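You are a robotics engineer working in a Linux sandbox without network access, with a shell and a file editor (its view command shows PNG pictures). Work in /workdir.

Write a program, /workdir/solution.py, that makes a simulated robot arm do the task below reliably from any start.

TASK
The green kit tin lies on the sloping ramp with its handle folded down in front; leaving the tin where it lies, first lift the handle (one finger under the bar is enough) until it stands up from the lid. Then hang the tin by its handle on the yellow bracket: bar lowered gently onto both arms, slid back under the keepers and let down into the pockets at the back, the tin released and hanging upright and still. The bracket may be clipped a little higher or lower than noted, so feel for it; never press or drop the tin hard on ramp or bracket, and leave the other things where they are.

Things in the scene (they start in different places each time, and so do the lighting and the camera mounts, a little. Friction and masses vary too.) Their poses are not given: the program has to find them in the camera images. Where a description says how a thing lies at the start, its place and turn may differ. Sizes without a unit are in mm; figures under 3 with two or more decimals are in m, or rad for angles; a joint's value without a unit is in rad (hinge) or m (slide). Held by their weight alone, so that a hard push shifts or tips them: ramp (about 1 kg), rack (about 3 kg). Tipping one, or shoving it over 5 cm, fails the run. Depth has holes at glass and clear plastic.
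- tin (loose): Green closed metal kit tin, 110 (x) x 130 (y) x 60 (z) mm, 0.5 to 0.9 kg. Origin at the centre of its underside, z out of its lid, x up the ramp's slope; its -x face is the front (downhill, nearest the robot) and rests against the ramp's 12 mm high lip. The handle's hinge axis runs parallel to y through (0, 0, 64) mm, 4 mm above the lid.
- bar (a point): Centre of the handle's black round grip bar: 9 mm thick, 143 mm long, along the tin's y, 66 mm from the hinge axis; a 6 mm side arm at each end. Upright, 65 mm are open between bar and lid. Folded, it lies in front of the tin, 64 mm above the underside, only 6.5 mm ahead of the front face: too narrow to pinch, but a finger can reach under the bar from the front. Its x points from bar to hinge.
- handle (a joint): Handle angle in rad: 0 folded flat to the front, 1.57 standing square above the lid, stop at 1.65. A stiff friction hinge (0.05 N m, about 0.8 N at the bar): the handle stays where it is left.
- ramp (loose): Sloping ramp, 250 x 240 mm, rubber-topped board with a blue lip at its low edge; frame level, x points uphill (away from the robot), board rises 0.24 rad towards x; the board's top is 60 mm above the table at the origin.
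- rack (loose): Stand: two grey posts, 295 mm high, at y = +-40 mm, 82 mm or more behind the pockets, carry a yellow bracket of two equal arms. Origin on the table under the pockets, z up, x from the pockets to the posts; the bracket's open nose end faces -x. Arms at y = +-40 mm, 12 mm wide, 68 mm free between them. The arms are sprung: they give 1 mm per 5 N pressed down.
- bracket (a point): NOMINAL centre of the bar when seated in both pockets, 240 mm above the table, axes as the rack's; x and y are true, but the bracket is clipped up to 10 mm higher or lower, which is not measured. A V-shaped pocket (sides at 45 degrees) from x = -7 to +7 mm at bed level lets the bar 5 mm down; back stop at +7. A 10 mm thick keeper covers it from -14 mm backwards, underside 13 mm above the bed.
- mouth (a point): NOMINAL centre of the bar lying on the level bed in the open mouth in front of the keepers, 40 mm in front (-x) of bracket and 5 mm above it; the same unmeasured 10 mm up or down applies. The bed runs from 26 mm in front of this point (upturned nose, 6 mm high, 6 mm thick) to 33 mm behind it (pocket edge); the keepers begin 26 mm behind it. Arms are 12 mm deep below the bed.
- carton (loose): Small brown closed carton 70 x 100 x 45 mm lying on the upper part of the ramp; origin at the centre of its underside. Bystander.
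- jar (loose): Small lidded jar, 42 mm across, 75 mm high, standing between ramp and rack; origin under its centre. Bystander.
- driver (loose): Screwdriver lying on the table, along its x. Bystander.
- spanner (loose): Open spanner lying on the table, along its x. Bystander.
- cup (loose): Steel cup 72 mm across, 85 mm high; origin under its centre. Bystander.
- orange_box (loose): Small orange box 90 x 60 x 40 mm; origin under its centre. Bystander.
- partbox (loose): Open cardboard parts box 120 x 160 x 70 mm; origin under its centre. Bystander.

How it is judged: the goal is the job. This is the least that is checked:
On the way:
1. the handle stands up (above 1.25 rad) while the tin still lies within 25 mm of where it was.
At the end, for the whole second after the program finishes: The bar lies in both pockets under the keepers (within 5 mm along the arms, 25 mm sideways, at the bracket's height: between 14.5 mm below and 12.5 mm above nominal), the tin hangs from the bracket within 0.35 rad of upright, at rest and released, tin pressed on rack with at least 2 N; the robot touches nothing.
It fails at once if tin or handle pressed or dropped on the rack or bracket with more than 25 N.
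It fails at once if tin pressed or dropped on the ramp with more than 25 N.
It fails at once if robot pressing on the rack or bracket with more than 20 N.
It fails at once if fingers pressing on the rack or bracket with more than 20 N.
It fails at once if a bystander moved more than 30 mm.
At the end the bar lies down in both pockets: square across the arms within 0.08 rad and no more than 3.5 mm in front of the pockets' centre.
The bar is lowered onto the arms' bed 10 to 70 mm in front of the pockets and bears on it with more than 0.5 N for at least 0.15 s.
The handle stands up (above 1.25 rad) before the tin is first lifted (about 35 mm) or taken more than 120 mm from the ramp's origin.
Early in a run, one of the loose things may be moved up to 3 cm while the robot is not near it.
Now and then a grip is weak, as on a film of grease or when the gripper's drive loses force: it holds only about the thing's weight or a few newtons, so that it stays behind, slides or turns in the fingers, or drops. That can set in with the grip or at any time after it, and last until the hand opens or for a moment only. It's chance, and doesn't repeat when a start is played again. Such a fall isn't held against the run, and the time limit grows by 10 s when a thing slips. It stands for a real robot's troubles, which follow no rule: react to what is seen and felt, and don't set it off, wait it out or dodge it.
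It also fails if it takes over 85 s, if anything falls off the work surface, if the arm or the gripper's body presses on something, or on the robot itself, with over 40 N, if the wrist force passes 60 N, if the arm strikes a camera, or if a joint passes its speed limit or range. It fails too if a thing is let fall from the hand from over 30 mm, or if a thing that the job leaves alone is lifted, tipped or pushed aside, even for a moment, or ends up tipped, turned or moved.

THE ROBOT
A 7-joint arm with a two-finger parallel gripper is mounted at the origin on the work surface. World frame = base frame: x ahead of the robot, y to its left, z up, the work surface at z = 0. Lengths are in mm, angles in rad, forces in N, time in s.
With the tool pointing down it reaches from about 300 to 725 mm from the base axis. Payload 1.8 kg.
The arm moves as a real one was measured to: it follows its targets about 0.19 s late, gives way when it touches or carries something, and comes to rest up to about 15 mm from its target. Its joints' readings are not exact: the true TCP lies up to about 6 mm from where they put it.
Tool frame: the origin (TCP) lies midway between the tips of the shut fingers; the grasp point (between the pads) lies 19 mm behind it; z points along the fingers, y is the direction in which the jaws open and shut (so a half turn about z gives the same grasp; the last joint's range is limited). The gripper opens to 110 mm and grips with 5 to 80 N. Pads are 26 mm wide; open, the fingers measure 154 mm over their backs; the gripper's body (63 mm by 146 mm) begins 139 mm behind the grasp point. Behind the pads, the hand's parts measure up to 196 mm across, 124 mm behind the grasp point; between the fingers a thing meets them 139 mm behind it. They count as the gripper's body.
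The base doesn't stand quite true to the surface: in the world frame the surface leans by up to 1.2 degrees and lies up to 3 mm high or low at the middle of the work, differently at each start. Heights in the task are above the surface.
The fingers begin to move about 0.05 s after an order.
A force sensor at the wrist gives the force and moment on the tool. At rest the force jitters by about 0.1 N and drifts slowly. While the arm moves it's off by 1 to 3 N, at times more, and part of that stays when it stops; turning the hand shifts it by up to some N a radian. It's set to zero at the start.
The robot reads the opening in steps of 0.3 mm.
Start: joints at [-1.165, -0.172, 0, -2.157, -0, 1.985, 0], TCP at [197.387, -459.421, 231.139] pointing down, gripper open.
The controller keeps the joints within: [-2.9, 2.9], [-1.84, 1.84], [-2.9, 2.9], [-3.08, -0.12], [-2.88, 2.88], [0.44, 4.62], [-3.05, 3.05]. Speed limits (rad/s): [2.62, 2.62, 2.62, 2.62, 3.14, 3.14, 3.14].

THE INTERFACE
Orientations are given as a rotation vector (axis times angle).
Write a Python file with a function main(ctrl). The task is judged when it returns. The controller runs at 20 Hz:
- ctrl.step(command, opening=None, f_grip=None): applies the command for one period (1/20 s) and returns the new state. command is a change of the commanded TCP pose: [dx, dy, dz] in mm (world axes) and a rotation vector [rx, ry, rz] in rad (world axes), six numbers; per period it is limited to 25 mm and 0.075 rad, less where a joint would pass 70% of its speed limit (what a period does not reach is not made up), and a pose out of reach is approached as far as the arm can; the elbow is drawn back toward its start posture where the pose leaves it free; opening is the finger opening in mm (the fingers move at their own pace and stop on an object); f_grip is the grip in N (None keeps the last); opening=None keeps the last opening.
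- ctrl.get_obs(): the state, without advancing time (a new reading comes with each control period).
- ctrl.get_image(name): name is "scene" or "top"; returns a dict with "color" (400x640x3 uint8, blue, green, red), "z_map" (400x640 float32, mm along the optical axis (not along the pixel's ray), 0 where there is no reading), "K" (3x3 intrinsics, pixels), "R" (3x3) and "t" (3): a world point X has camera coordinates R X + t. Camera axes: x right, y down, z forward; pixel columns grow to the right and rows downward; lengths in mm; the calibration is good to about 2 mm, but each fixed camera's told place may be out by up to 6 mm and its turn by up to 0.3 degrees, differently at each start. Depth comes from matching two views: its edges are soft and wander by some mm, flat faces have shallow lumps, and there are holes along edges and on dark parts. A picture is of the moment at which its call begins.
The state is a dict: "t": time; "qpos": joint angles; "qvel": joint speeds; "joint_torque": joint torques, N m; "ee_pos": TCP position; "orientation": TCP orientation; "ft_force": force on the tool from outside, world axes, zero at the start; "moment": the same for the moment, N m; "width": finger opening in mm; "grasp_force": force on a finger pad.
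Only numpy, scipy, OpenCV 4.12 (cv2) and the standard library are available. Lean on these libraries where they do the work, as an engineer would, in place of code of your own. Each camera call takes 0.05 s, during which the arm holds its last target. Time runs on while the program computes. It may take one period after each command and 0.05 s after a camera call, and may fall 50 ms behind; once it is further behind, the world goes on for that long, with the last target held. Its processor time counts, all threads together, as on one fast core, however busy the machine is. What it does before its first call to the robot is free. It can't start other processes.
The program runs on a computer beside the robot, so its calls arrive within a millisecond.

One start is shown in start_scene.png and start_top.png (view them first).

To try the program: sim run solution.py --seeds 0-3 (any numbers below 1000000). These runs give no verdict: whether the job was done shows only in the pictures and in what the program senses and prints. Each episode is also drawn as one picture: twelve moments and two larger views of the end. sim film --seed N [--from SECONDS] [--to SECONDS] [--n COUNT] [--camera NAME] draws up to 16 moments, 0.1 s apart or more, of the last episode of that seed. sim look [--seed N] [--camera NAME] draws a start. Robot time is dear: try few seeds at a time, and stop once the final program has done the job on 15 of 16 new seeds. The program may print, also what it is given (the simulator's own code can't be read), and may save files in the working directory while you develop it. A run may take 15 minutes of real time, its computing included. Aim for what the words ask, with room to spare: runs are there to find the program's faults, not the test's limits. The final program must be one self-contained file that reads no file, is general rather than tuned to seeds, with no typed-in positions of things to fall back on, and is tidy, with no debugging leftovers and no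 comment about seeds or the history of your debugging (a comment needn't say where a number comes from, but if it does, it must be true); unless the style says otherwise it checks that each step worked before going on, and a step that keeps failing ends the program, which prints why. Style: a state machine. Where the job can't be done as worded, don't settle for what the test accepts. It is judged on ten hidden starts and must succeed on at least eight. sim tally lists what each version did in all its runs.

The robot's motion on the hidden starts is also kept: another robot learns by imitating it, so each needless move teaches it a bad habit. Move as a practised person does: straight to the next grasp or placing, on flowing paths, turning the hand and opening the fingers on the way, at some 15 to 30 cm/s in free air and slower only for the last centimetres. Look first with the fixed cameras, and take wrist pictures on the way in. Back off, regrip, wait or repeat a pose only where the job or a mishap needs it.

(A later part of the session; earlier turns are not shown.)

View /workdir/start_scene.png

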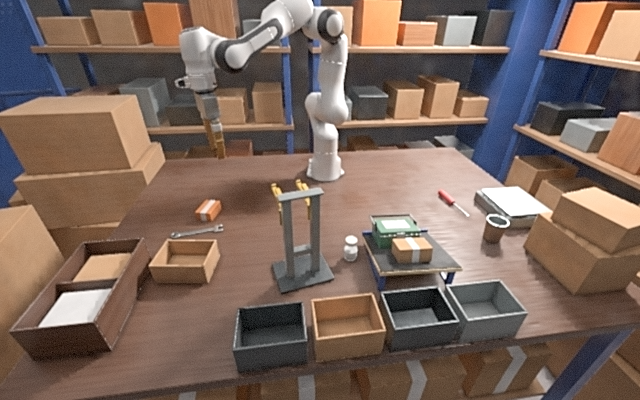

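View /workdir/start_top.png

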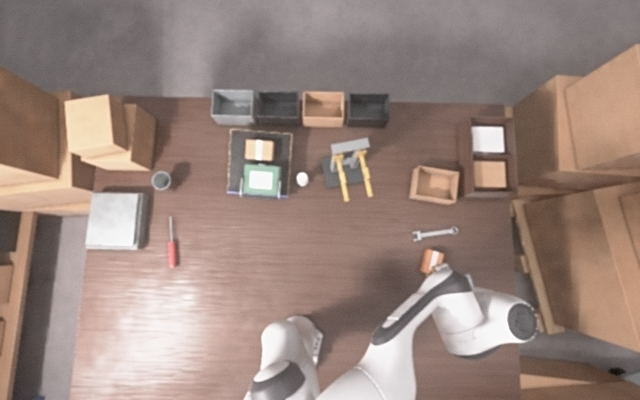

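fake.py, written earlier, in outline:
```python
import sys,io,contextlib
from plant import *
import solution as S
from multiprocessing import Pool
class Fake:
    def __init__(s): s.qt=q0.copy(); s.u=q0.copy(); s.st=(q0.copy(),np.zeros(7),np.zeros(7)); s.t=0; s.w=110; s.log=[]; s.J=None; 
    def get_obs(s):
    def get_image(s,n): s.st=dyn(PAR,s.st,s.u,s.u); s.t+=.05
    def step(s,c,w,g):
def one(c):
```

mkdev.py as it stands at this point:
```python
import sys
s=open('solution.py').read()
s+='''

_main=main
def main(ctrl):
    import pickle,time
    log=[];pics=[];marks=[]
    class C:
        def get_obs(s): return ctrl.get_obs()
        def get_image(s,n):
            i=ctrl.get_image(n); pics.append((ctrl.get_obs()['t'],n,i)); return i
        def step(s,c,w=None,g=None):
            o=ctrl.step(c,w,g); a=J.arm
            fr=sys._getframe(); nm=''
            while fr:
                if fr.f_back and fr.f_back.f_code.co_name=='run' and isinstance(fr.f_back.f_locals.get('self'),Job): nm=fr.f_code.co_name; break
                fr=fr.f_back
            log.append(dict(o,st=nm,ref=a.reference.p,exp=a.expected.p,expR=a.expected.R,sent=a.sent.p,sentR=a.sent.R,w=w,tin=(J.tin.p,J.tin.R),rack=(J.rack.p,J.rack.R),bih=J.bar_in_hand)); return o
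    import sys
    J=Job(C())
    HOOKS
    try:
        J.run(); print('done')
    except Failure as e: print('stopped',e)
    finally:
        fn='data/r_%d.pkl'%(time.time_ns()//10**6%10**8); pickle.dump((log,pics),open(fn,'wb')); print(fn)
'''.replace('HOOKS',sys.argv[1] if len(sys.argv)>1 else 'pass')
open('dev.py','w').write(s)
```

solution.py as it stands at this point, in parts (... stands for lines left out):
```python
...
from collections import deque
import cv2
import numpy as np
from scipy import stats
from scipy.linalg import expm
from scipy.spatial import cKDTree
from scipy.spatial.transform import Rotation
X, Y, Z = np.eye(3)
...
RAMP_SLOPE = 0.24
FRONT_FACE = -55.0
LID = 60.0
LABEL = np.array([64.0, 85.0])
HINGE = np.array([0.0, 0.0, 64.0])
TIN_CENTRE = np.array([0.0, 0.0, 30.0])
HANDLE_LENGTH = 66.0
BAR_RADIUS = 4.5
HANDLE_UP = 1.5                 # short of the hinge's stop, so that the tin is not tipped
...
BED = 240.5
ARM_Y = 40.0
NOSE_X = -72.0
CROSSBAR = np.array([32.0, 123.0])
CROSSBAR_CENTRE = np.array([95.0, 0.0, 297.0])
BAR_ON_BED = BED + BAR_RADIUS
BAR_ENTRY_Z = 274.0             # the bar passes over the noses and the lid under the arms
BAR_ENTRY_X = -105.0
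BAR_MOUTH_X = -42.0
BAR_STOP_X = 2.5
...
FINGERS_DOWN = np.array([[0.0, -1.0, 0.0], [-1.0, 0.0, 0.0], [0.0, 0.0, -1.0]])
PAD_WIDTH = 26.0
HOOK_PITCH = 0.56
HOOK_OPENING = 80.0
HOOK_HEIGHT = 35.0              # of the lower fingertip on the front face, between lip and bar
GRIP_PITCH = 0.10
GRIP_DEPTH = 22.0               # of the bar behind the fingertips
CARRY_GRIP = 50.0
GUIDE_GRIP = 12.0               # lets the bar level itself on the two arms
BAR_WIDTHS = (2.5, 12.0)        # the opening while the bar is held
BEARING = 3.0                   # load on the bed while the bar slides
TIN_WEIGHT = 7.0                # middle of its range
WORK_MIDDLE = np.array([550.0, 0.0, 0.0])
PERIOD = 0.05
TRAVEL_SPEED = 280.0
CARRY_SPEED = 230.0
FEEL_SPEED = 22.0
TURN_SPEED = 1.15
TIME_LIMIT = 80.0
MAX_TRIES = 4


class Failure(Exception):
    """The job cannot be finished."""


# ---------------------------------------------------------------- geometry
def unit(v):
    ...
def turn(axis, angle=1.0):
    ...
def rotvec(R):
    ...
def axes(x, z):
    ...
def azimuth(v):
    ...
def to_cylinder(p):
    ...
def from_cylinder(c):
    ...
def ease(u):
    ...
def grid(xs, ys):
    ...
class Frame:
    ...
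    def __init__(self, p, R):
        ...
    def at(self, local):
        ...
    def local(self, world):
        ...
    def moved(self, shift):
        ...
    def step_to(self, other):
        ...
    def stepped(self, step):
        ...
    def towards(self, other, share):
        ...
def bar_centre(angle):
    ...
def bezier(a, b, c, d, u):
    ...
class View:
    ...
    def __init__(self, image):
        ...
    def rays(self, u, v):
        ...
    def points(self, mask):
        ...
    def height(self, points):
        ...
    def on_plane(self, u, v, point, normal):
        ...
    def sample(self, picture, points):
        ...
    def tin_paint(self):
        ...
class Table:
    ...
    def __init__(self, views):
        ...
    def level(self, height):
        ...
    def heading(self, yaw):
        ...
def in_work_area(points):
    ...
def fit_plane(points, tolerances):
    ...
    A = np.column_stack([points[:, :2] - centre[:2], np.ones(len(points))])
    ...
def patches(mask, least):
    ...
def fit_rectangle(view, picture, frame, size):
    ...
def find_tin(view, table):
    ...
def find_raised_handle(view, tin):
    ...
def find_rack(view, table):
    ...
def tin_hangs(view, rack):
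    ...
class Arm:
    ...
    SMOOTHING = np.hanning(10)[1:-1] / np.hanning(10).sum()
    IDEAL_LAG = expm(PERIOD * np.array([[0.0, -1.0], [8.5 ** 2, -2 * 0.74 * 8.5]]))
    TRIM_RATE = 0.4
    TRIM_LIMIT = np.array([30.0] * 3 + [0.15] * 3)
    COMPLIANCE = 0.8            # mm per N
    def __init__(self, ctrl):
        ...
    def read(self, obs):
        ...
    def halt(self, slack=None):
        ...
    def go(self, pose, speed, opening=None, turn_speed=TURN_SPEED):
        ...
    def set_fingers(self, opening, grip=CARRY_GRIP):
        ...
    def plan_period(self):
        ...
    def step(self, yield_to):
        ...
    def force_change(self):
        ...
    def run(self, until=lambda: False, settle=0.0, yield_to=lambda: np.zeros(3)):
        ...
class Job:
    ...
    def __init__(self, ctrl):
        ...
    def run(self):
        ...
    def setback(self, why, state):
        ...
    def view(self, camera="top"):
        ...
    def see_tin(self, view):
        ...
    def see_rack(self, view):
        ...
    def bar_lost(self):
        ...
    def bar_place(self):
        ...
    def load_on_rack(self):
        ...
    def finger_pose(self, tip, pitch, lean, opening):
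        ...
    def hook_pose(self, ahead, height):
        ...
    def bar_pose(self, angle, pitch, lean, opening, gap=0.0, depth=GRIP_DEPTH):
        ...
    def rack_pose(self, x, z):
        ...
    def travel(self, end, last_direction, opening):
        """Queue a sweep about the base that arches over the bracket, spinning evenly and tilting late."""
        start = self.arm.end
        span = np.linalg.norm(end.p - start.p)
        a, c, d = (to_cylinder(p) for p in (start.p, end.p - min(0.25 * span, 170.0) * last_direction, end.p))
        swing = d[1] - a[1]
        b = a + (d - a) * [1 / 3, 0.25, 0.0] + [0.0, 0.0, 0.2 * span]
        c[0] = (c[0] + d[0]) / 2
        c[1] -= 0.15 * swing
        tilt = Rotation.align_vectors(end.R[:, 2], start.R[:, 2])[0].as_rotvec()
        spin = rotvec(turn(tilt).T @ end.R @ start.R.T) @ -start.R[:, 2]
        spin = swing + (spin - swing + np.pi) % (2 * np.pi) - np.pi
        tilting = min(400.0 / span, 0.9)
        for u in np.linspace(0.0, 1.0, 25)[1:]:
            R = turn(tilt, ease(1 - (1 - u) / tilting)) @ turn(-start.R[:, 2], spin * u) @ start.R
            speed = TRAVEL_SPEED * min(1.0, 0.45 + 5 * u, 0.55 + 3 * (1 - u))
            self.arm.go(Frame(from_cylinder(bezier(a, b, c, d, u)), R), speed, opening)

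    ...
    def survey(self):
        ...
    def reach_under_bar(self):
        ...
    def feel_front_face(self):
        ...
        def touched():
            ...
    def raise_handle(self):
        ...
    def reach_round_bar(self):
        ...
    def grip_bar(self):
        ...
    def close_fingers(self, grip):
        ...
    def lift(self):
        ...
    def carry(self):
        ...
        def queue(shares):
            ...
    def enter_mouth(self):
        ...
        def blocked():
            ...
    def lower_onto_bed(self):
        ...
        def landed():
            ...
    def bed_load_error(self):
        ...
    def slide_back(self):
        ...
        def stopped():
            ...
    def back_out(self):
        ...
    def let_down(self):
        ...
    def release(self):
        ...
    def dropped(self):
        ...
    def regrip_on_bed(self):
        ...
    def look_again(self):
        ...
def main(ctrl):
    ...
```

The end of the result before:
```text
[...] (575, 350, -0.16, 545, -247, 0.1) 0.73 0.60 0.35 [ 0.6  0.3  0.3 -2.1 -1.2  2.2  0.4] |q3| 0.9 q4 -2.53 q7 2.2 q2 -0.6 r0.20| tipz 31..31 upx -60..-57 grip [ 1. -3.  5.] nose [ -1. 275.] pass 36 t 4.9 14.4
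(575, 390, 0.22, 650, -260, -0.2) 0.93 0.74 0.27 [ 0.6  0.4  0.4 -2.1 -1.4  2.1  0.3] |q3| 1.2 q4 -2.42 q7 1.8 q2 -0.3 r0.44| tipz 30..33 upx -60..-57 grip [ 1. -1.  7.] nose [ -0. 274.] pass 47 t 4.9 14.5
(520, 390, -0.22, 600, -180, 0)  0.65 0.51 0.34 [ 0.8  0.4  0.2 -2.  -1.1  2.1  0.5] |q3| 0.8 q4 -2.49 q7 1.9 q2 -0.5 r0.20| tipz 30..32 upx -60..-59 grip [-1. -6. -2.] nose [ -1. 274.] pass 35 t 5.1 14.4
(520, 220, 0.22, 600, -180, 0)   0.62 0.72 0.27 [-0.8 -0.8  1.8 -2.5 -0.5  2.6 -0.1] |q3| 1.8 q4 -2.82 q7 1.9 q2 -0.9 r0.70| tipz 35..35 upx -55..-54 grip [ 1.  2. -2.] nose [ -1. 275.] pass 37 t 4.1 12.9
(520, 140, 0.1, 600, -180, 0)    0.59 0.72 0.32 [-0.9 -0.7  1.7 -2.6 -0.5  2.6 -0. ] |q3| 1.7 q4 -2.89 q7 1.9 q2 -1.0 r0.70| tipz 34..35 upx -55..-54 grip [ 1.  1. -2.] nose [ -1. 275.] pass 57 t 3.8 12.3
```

```bash
cd /workdir; python3 - <<'E'
s=open('solution.py').read()
s=s.replace("+ [0.0, 0.0, 0.2 * span]","+ span * np.array([PB, 0.0, PZ])").replace("c[0] = (c[0] + d[0]) / 2","c[0] += PC * span").replace("400.0 / span","PT / span")
s=s.replace("MAX_TRIES = 4","MAX_TRIES = 4\nPB,PZ,PC,PT=-0.08,0.12,0.0,450.")
open('solution.py','w').write(s)
E
cat > scan.py <<'E'
from fake import *
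import re
rg=np.random.default_rng(0)
CC=[(round(rg.uniform(510,585)),round(rg.uniform(200,400)),round(rg.uniform(-.25,.25),2),round(rg.uniform(540,650)),round(rg.uniform(-280,-130)),round(rg.uniform(-.25,.25),2)) for _ in range(12)]+[(585,400,.25,540,-250,0),(585,400,-.25,540,-150,0),(510,220,.25,540,-200,0),(510,400,-.25,540,-280,0)]
def f(a):
    S.PB,S.PZ,S.PC,S.PT=a[0]; return one(a[1])[0]
for P in eval(sys.argv[1]):
    print(P)
    for o in Pool(4).map(f,[(P,c) for c in CC]): print(o)
E
OMP_NUM_THREADS=1 python3 scan.py "[(-.09,.12,0,500.),(.05,.2,.09,350.)]"
```

```text
(-0.09, 0.12, 0, 500.0)
(558, 254, -0.23, 542, -158, 0.21) 0.61 0.50 0.40 [-1.  -0.6  1.8 -2.4 -0.4  2.7  0. ] |q3| 1.8 q4 -2.63 q7 2.1 q2 -0.6 r0.20| tipz 35..35 upx -58..-55 grip [-2.  3. -2.] nose [ -4. 275.] pass 0 t 4.3 12.8
(555, 346, 0.02, 643, -158, -0.25) 0.63 0.63 0.73 [-1.  -0.7  1.8 -2.4 -0.4  2.8 -0.1] |q3| 1.9 q4 -2.63 q7 1.6 q2 -0.7 r0.24| tipz 35..35 upx -57..-55 grip [3. 5. 5.] nose [ -1. 274.] pass 60 t 4.5 13.2
(574, 207, 0.11, 559, -151, 0.02) 0.66 0.65 0.27 [-1.1 -0.8  1.9 -2.3 -0.4  2.5 -0.2] |q3| 1.9 q4 -2.77 q7 1.9 q2 -0.8 r0.70| tipz 35..35 upx -55..-54 grip [ 0.  2. -2.] nose [ -4. 274.] pass 2 t 3.9 12.6
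(532, 285, -0.24, 554, -179, 0.07) 0.64 0.47 0.40 [-1.  -0.6  1.8 -2.4 -0.4  2.6  0. ] |q3| 1.8 q4 -2.58 q7 2.0 q2 -0.7 r0.20| tipz 35..35 upx -58..-55 grip [-4.  1. -3.] nose [ -3. 275.] pass 2 t 4.4 13.1
(556, 277, 0.25, 648, -177, 0.08) 0.66 0.64 0.26 [-1.  -0.9  1.9 -2.3 -0.4  2.6 -0.2] |q3| 1.9 q4 -2.77 q7 2.0 q2 -0.9 r0.70| tipz 35..35 upx -55..-54 grip [ 1.  2. -2.] nose [ -3. 275.] pass 83 t 4.1 13.2
(562, 278, -0.18, 619, -201, -0.09) 0.62 0.74 0.61 [-1.  -0.6  1.8 -2.4 -0.4  2.7 -0. ] |q3| 1.8 q4 -2.62 q7 1.8 q2 -0.7 r0.20| tipz 35..35 upx -58..-55 grip [0. 6. 2.] nose [ -1. 275.] pass 38 t 4.3 13.0
(546, 378, 0.22, 579, -194, -0.09) 0.66 0.63 0.74 [-1.  -0.8  1.9 -2.3 -0.3  2.7 -0.2] |q3| 1.9 q4 -2.62 q7 1.9 q2 -0.8 r0.45| tipz 35..35 upx -57..-55 grip [1. 3. 3.] nose [ -1. 275.] pass 9 t 4.6 13.8
(555, 268, -0.05, 638, -246, 0.06) 0.61 0.51 0.33 [-1.  -0.7  1.8 -2.4 -0.4  2.7 -0.1] |q3| 1.8 q4 -2.69 q7 2.1 q2 -0.7 r0.34| tipz 35..35 upx -57..-54 grip [-4.  0. -4.] nose [ -1. 275.] pass 83 t 4.2 13.2
(516, 367, 0.14, 566, -149, -0.22) 0.61 0.50 0.34 [-0.9 -0.7  1.8 -2.4 -0.4  2.7 -0.1] |q3| 1.8 q4 -2.67 q7 1.6 q2 -0.7 r0.35| tipz 35..35 upx -57..-55 grip [-1.  4. -2.] nose [ -3. 274.] pass 4 t 4.5 13.4
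(535, 230, -0.02, 628, -245, -0.22) 0.58 0.65 0.27 [-0.9 -0.7  1.8 -2.4 -0.4  2.6 -0.1] |q3| 1.8 q4 -2.76 q7 1.8 q2 -0.9 r0.47| tipz 35..35 upx -56..-54 grip [-3.  0. -4.] nose [ -1. 275.] pass 111 t 4.0 12.8
(540, 240, -0.2, 604, -235, 0.09) 0.58 0.58 0.34 [-0.9 -0.6  1.7 -2.5 -0.5  2.7  0. ] |q3| 1.7 q4 -2.71 q7 2.1 q2 -0.7 r0.22| tipz 35..35 upx -57..-54 grip [-1.  2. -3.] nose [ -1. 275.] pass 49 t 4.2 12.9
(525, 388, -0.07, 552, -186, 0.21) 0.90 0.46 0.74 [-1.  -0.7  1.9 -2.3 -0.3  2.7 -0.1] |q3| 1.9 q4 -2.57 q7 2.2 q2 -0.7 r0.20| tipz 35..35 upx -58..-55 grip [1. 3. 4.] nose [ -5. 275.] pass 10 t 4.8 14.0
(585, 400, 0.25, 540, -250, 0)   0.82 0.62 0.69 [-1.1 -0.8  2.  -2.1 -0.3  2.7 -0.3] |q3| 2.1 q4 -2.53 q7 2.1 q2 -0.8 r0.47| tipz 35..35 upx -57..-55 grip [5. 3. 8.] nose [ -1. 275.] pass 11 t 4.7 14.4
(585, 400, -0.25, 540, -150, 0)  0.57 0.48 0.41 [ 0.9  0.5  0.1 -1.8 -1.1  2.1  0.4] |q3| 0.8 q4 -2.50 q7 1.8 q2 -0.6 r0.20| tipz 31..31 upx -60..-59 grip [-2. -6. -1.] nose [ -0. 273.] pass 5 t 5.0 14.2
(510, 220, 0.25, 540, -200, 0)   0.56 0.73 0.27 [-0.8 -0.8  1.7 -2.6 -0.5  2.6 -0.1] |q3| 1.7 q4 -2.96 q7 2.0 q2 -1.1 r0.70| tipz 34..35 upx -55..-54 grip [ 1.  2. -1.] nose [ -1. 275.] pass 28 t 3.9 12.8
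(510, 400, -0.25, 540, -280, 0)  0.74 0.48 0.37 [ 0.8  0.4  0.3 -2.  -1.1  2.   0.5] |q3| 1.0 q4 -2.61 q7 2.1 q2 -0.7 r0.20| tipz 28..32 upx -60..-59 grip [ 1. -5.  1.] nose [ -0. 274.] pass 12 t 5.0 14.7
(0.05, 0.2, 0.09, 350.0)
(558, 254, -0.23, 542, -158, 0.21) 0.97 0.67 0.37 [ 0.1  0.2  0.7 -2.3 -1.3  2.2  0.5] |q3| 1.3 q4 -2.56 q7 2.1 q2 -0.6 r0.20| tipz 30..36 upx -59..-58 grip [ 1. -4.  5.] nose [ -1. 274.] pass 19 t 4.6 13.0
(555, 346, 0.02, 643, -158, -0.25) 0.69 0.72 0.27 [ 0.3  0.2  0.6 -2.3 -1.4  2.2  0.4] |q3| 1.2 q4 -2.48 q7 1.6 q2 -0.3 r0.24| tipz 30..35 upx -60..-57 grip [5. 1. 9.] nose [ -0. 274.] pass 24 t 4.9 13.5
(574, 207, 0.11, 559, -151, 0.02) 0.79 0.66 0.27 [-1.1 -0.8  1.9 -2.3 -0.4  2.5 -0.1] |q3| 1.9 q4 -2.61 q7 1.9 q2 -0.8 r0.70| tipz 35..35 upx -56..-54 grip [ 1.  2. -2.] nose [ -4. 274.] pass 5 t 4.3 13.0
(532, 285, -0.24, 554, -179, 0.07) 0.67 0.62 0.33 [ 0.3  0.2  0.6 -2.3 -1.2  2.1  0.5] |q3| 1.2 q4 -2.57 q7 2.0 q2 -0.6 r0.20| tipz 29..35 upx -59..-58 grip [-0. -5.  2.] nose [ -1. 274.] pass 28 t 4.8 13.4
(556, 277, 0.25, 648, -177, 0.08) 0.77 0.65 0.26 [-1.  -0.8  1.9 -2.3 -0.4  2.5 -0.2] |q3| 1.9 q4 -2.61 q7 2.0 q2 -0.8 r0.70| tipz 35..35 upx -56..-54 grip [ 1.  2. -2.] nose [ -3. 275.] pass 27 t 4.5 13.6
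(562, 278, -0.18, 619, -201, -0.09) 0.64 0.68 0.28 [ 0.2  0.2  0.6 -2.3 -1.3  2.2  0.5] |q3| 1.2 q4 -2.48 q7 1.8 q2 -0.4 r0.20| tipz 30..35 upx -60..-58 grip [ 3. -1.  7.] nose [ -1. 275.] pass 27 t 4.7 13.3
(546, 378, 0.22, 579, -194, -0.09) 0.93 0.75 0.28 [ 0.5  0.3  0.5 -2.2 -1.3  2.1  0.3] |q3| 1.2 q4 -2.51 q7 1.8 q2 -0.5 r0.45| tipz 31..34 upx -60..-57 grip [-0. -2.  6.] nose [ -1. 275.] pass 32 t 5.0 14.2
(555, 268, -0.05, 638, -246, 0.06) 0.67 0.55 0.32 [-1.  -0.6  1.8 -2.4 -0.6  2.7  0. ] |q3| 1.8 q4 -2.56 q7 2.1 q2 -0.6 r0.34| tipz 35..35 upx -57..-55 grip [-4.  0. -5.] nose [ -1. 275.] pass 31 t 4.6 13.5
(516, 367, 0.14, 566, -149, -0.22) 0.74 0.50 0.32 [-0.9 -0.6  1.8 -2.4 -0.5  2.7 -0. ] |q3| 1.8 q4 -2.54 q7 1.6 q2 -0.7 r0.35| tipz 35..35 upx -57..-55 grip [-2.  3. -2.] nose [ -4. 274.] pass 26 t 4.9 13.8
(535, 230, -0.02, 628, -245, -0.22) 0.65 0.66 0.27 [-0.9 -0.7  1.8 -2.4 -0.5  2.6 -0. ] |q3| 1.8 q4 -2.62 q7 1.8 q2 -0.7 r0.47| tipz 35..35 upx -57..-54 grip [-3.  0. -4.] nose [ -1. 275.] pass 56 t 4.4 13.2
(540, 240, -0.2, 604, -235, 0.09) 0.61 0.62 0.34 [-0.9 -0.5  1.7 -2.5 -0.6  2.7  0.1] |q3| 1.7 q4 -2.60 q7 2.1 q2 -0.6 r0.22| tipz 35..35 upx -58..-55 grip [-1.  1. -2.] nose [ -1. 275.] pass 25 t 4.5 13.3
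(525, 388, -0.07, 552, -186, 0.21) 0.70 0.62 0.34 [ 0.7  0.3  0.3 -2.2 -1.2  2.2  0.5] |q3| 0.8 q4 -2.57 q7 2.2 q2 -0.6 r0.20| tipz 32..32 upx -59..-58 grip [ 1. -3.  5.] nose [ -1. 274.] pass 33 t 5.2 14.5
(585, 400, 0.25, 540, -250, 0)   0.78 0.74 0.32 [ 0.7  0.4  0.3 -2.  -1.3  2.1  0.3] |q3| 0.8 q4 -2.53 q7 2.0 q2 -0.6 r0.47| tipz 35..35 upx -60..-59 grip [ 2. -0.  8.] nose [ -1. 275.] pass 36 t 5.1 14.8
(585, 400, -0.25, 540, -150, 0)  0.55 0.48 0.41 [ 0.9  0.5  0.  -1.8 -1.   2.1  0.4] |q3| 0.5 q4 -2.49 q7 1.8 q2 -0.6 r0.20| tipz 35..35 upx -63..-62 grip [-1. -5. -0.] nose [ -0. 273.] pass 31 t 5.5 14.6
(510, 220, 0.25, 540, -200, 0)   0.63 0.73 0.27 [-0.8 -0.8  1.7 -2.6 -0.5  2.6 -0.1] |q3| 1.7 q4 -2.84 q7 2.0 q2 -0.9 r0.70| tipz 34..35 upx -55..-54 grip [ 1.  2. -1.] nose [ -1. 275.] pass 13 t 4.2 13.1
(510, 400, -0.25, 540, -280, 0)  0.57 0.48 0.37 [ 0.9  0.4  0.1 -2.  -1.   2.   0.5] |q3| 0.7 q4 -2.61 q7 2.1 q2 -0.7 r0.20| tipz 31..31 upx -61..-60 grip [ 0. -5.  0.] nose [ -0. 274.] pass 36 t 5.4 15.2
```

```bash
cd /workdir; OMP_NUM_THREADS=1 python3 scan.py "[(-.15,.2,-.02,400.)]"
```

```text
(-0.15, 0.2, -0.02, 400.0)
(558, 254, -0.23, 542, -158, 0.21) 0.68 0.50 0.40 [-1.  -0.6  1.8 -2.4 -0.4  2.7  0. ] |q3| 1.8 q4 -2.62 q7 2.1 q2 -0.6 r0.20| tipz 35..35 upx -58..-55 grip [-2.  3. -2.] nose [ -4. 275.] pass 21 t 4.3 12.8
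(555, 346, 0.02, 643, -158, -0.25) 0.70 0.63 0.73 [-1.  -0.7  1.8 -2.4 -0.4  2.8 -0.1] |q3| 1.9 q4 -2.61 q7 1.6 q2 -0.7 r0.24| tipz 35..35 upx -57..-55 grip [3. 5. 5.] nose [ -1. 274.] pass 93 t 4.5 13.2
(574, 207, 0.11, 559, -151, 0.02) 0.73 0.65 0.27 [-1.1 -0.8  1.9 -2.3 -0.4  2.5 -0.2] |q3| 1.9 q4 -2.74 q7 1.9 q2 -0.8 r0.70| tipz 35..35 upx -55..-54 grip [ 0.  2. -2.] nose [ -4. 274.] pass 19 t 4.0 12.7
(532, 285, -0.24, 554, -179, 0.07) 0.71 0.47 0.40 [-1.  -0.6  1.8 -2.4 -0.4  2.6  0. ] |q3| 1.8 q4 -2.58 q7 2.0 q2 -0.7 r0.20| tipz 35..35 upx -58..-55 grip [-4.  1. -3.] nose [ -3. 275.] pass 27 t 4.4 13.1
(556, 277, 0.25, 648, -177, 0.08) 0.72 0.64 0.26 [-1.  -0.9  1.9 -2.3 -0.4  2.6 -0.2] |q3| 1.9 q4 -2.74 q7 2.0 q2 -0.9 r0.70| tipz 35..35 upx -55..-54 grip [ 1.  2. -2.] nose [ -3. 275.] pass 115 t 4.2 13.3
(562, 278, -0.18, 619, -201, -0.09) 0.69 0.74 0.61 [-1.  -0.7  1.8 -2.4 -0.4  2.7 -0. ] |q3| 1.8 q4 -2.60 q7 1.8 q2 -0.7 r0.20| tipz 35..35 upx -58..-55 grip [0. 6. 2.] nose [ -1. 275.] pass 72 t 4.4 13.1
(546, 378, 0.22, 579, -194, -0.09) 0.74 0.63 0.74 [-1.  -0.8  1.9 -2.3 -0.3  2.7 -0.2] |q3| 1.9 q4 -2.60 q7 1.9 q2 -0.8 r0.45| tipz 35..35 upx -57..-55 grip [1. 3. 3.] nose [ -1. 275.] pass 44 t 4.6 13.8
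(555, 268, -0.05, 638, -246, 0.06) 0.67 0.51 0.33 [-1.  -0.7  1.8 -2.4 -0.4  2.7 -0.1] |q3| 1.8 q4 -2.67 q7 2.1 q2 -0.7 r0.34| tipz 35..35 upx -57..-54 grip [-4.  0. -4.] nose [ -1. 275.] pass 113 t 4.3 13.2
(516, 367, 0.14, 566, -149, -0.22) 0.67 0.50 0.34 [-0.9 -0.7  1.8 -2.4 -0.4  2.7 -0.1] |q3| 1.8 q4 -2.65 q7 1.6 q2 -0.7 r0.35| tipz 35..35 upx -57..-55 grip [-1.  4. -2.] nose [ -3. 274.] pass 40 t 4.5 13.4
(535, 230, -0.02, 628, -245, -0.22) 0.64 0.65 0.27 [-0.9 -0.7  1.8 -2.4 -0.4  2.6 -0.1] |q3| 1.8 q4 -2.73 q7 1.8 q2 -0.8 r0.47| tipz 35..35 upx -56..-54 grip [-2.  1. -4.] nose [ -1. 275.] pass 138 t 4.1 12.9
(540, 240, -0.2, 604, -235, 0.09) 0.63 0.57 0.34 [-0.9 -0.6  1.7 -2.5 -0.5  2.7  0. ] |q3| 1.7 q4 -2.70 q7 2.1 q2 -0.7 r0.22| tipz 35..35 upx -57..-54 grip [-1.  2. -3.] nose [ -1. 275.] pass 75 t 4.2 12.9
(525, 388, -0.07, 552, -186, 0.21) 1.06 0.46 0.74 [-1.  -0.7  1.9 -2.3 -0.3  2.7 -0.1] |q3| 1.9 q4 -2.57 q7 2.2 q2 -0.7 r0.20| tipz 35..35 upx -58..-55 grip [1. 3. 4.] nose [ -5. 275.] pass 39 t 4.8 14.0
(585, 400, 0.25, 540, -250, 0)   1.01 0.62 0.69 [-1.1 -0.8  2.  -2.1 -0.3  2.7 -0.3] |q3| 2.1 q4 -2.52 q7 2.1 q2 -0.8 r0.47| tipz 35..35 upx -57..-55 grip [5. 3. 8.] nose [ -1. 275.] pass 42 t 4.7 14.4
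(585, 400, -0.25, 540, -150, 0)  0.68 0.48 0.41 [ 0.9  0.5  0.1 -1.8 -1.1  2.1  0.4] |q3| 0.8 q4 -2.50 q7 1.8 q2 -0.6 r0.20| tipz 31..31 upx -60..-59 grip [-1. -6. -1.] nose [ -0. 273.] pass 32 t 5.0 14.2
(510, 220, 0.25, 540, -200, 0)   0.63 0.73 0.27 [-0.8 -0.8  1.7 -2.6 -0.5  2.6 -0.1] |q3| 1.7 q4 -2.93 q7 2.0 q2 -1.1 r0.70| tipz 34..35 upx -55..-54 grip [-1.  1. -3.] nose [ -1. 275.] pass 51 t 4.0 12.8
(510, 400, -0.25, 540, -280, 0)  0.84 0.48 0.37 [ 0.8  0.4  0.3 -2.  -1.1  2.   0.5] |q3| 1.0 q4 -2.61 q7 2.1 q2 -0.7 r0.20| tipz 28..32 upx -60..-59 grip [ 1. -5.  0.] nose [ -0. 274.] pass 45 t 4.9 14.7
```

```bash
cd /workdir; sed -i '/^PB,PZ/d; s/np.array(\[PB, 0.0, PZ\])/np.array([-0.15, 0.0, 0.2])/; s/c\[0\] += PC \* span/c[0] -= 0.02 * span/; s/PT \/ span/400.0 \/ span/' solution.py; python3 mkdev.py; sim run dev.py --seeds 0-3
```

```text
seed 0: stopped at 0.20 s: the program stopped with an error, or used up its computing time (0.2 s, 0.05 s of it while the program computed)
  peaks (forces smoothed over 0.04 s; joint_speed as a share of its limit): {'wrist_N': 0.1, 'joint_speed': 0.0}
  printed:
    Traceback (most recent call last):
      File "/workdir/dev.py", line 825, in main
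        J.run(); print('done')
        ~~~~~^^
      File "/workdir/dev.py", line 437, in run
        state = state()
      File "/workdir/dev.py", line 534, in reach_under_bar
        self.arm.run()
        ~~~~~~~~~~~~^^
      File "/workdir/dev.py", line 406, in run
        self.step(yield_to())
        ~~~~~~~~~^^^^^^^^^^^^
      File "/workdir/dev.py", line 393, in step
        self.read(self.ctrl.step(command, self.openings[0], self.grip))
                  ~~~~~~~~~~~~~~^^^^^^^^^^^^^^^^^^^^^^^^^^^^^^^^^^^^^^
      File "/workdir/dev.py", line 820, in step
        log.append(dict(o,st=nm,ref=a.reference.p,exp=a.expected.p,expR=a.expected.R,sent=a.sent.p,sentR=a.sent.R,w=w,tin=(J.tin.p,J.tin.R),rack=(J.rack.p,J.rack.R),bih=J.bar_in_hand)); return o
                                                      ^^^^^^^^^^
    AttributeError: 'Arm' object has no attribute 'expected'
      0.0 s  survey
      0.0 s  reach_under_bar
    data/r_15809103.pkl
seed 1: stopped at 0.20 s: the program stopped with an error, or used up its computing time (0.2 s, 0.05 s of it while the program computed)
  peaks (forces smoothed over 0.04 s; joint_speed as a share of its limit): {'wrist_N': 0.07, 'joint_speed': 0.0}
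  printed:
    Traceback (most recent call last):
      File "/workdir/dev.py", line 825, in main
        J.run(); print('done')
        ~~~~~^^
      File "/workdir/dev.py", line 437, in run
        state = state()
      File "/workdir/dev.py", line 534, in reach_under_bar
        self.arm.run()
        ~~~~~~~~~~~~^^
      File "/workdir/dev.py", line 406, in run
        self.step(yield_to())
        ~~~~~~~~~^^^^^^^^^^^^
      File "/workdir/dev.py", line 393, in step
        self.read(self.ctrl.step(command, self.openings[0], self.grip))
                  ~~~~~~~~~~~~~~^^^^^^^^^^^^^^^^^^^^^^^^^^^^^^^^^^^^^^
      File "/workdir/dev.py", line 820, in step
        log.append(dict(o,st=nm,ref=a.reference.p,exp=a.expected.p,expR=a.expected.R,sent=a.sent.p,sentR=a.sent.R,w=w,tin=(J.tin.p,J.tin.R),rack=(J.rack.p,J.rack.R),bih=J.bar_in_hand)); return o
                                                      ^^^^^^^^^^
    AttributeError: 'Arm' object has no attribute 'expected'
      0.0 s  survey
      0.0 s  reach_under_bar
    data/r_15809148.pkl
seed 2: stopped at 0.15 s: the program stopped with an error, or used up its computing time (0.15 s)
  peaks (forces smoothed over 0.04 s; joint_speed as a share of its limit): {'wrist_N': 0.09, 'joint_speed': 0.0}
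  printed:
    Traceback (most recent call last):
      File "/workdir/dev.py", line 825, in main
        J.run(); print('done')
        ~~~~~^^
      File "/workdir/dev.py", line 437, in run
        state = state()
      File "/workdir/dev.py", line 534, in reach_under_bar
        self.arm.run()
        ~~~~~~~~~~~~^^
      File "/workdir/dev.py", line 406, in run
        self.step(yield_to())
        ~~~~~~~~~^^^^^^^^^^^^
      File "/workdir/dev.py", line 393, in step
        self.read(self.ctrl.step(command, self.openings[0], self.grip))
                  ~~~~~~~~~~~~~~^^^^^^^^^^^^^^^^^^^^^^^^^^^^^^^^^^^^^^
      File "/workdir/dev.py", line 820, in step
        log.append(dict(o,st=nm,ref=a.reference.p,exp=a.expected.p,expR=a.expected.R,sent=a.sent.p,sentR=a.sent.R,w=w,tin=(J.tin.p,J.tin.R),rack=(J.rack.p,J.rack.R),bih=J.bar_in_hand)); return o
                                                      ^^^^^^^^^^
    AttributeError: 'Arm' object has no attribute 'expected'
      0.0 s  survey
      0.0 s  reach_under_bar
    data/r_15809905.pkl
seed 3: stopped at 0.15 s: the program stopped with an error, or used up its computing time (0.15 s)
  peaks (forces smoothed over 0.04 s; joint_speed as a share of its limit): {'wrist_N': 0.08, 'joint_speed': 0.0}
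  printed:
    Traceback (most recent call last):
      File "/workdir/dev.py", line 825, in main
        J.run(); print('done')
        ~~~~~^^
      File "/workdir/dev.py", line 437, in run
        state = state()
      File "/workdir/dev.py", line 534, in reach_under_bar
        self.arm.run()
        ~~~~~~~~~~~~^^
      File "/workdir/dev.py", line 406, in run
        self.step(yield_to())
        ~~~~~~~~~^^^^^^^^^^^^
      File "/workdir/dev.py", line 393, in step
        self.read(self.ctrl.step(command, self.openings[0], self.grip))
                  ~~~~~~~~~~~~~~^^^^^^^^^^^^^^^^^^^^^^^^^^^^^^^^^^^^^^
      File "/workdir/dev.py", line 820, in step
        log.append(dict(o,st=nm,ref=a.reference.p,exp=a.expected.p,expR=a.expected.R,sent=a.sent.p,sentR=a.sent.R,w=w,tin=(J.tin.p,J.tin.R),rack=(J.rack.p,J.rack.R),bih=J.bar_in_hand)); return o
                                                      ^^^^^^^^^^
    AttributeError: 'Arm' object has no attribute 'expected'
      0.0 s  survey
      0.0 s  reach_under_bar
    data/r_15809905.pkl
4 run
```

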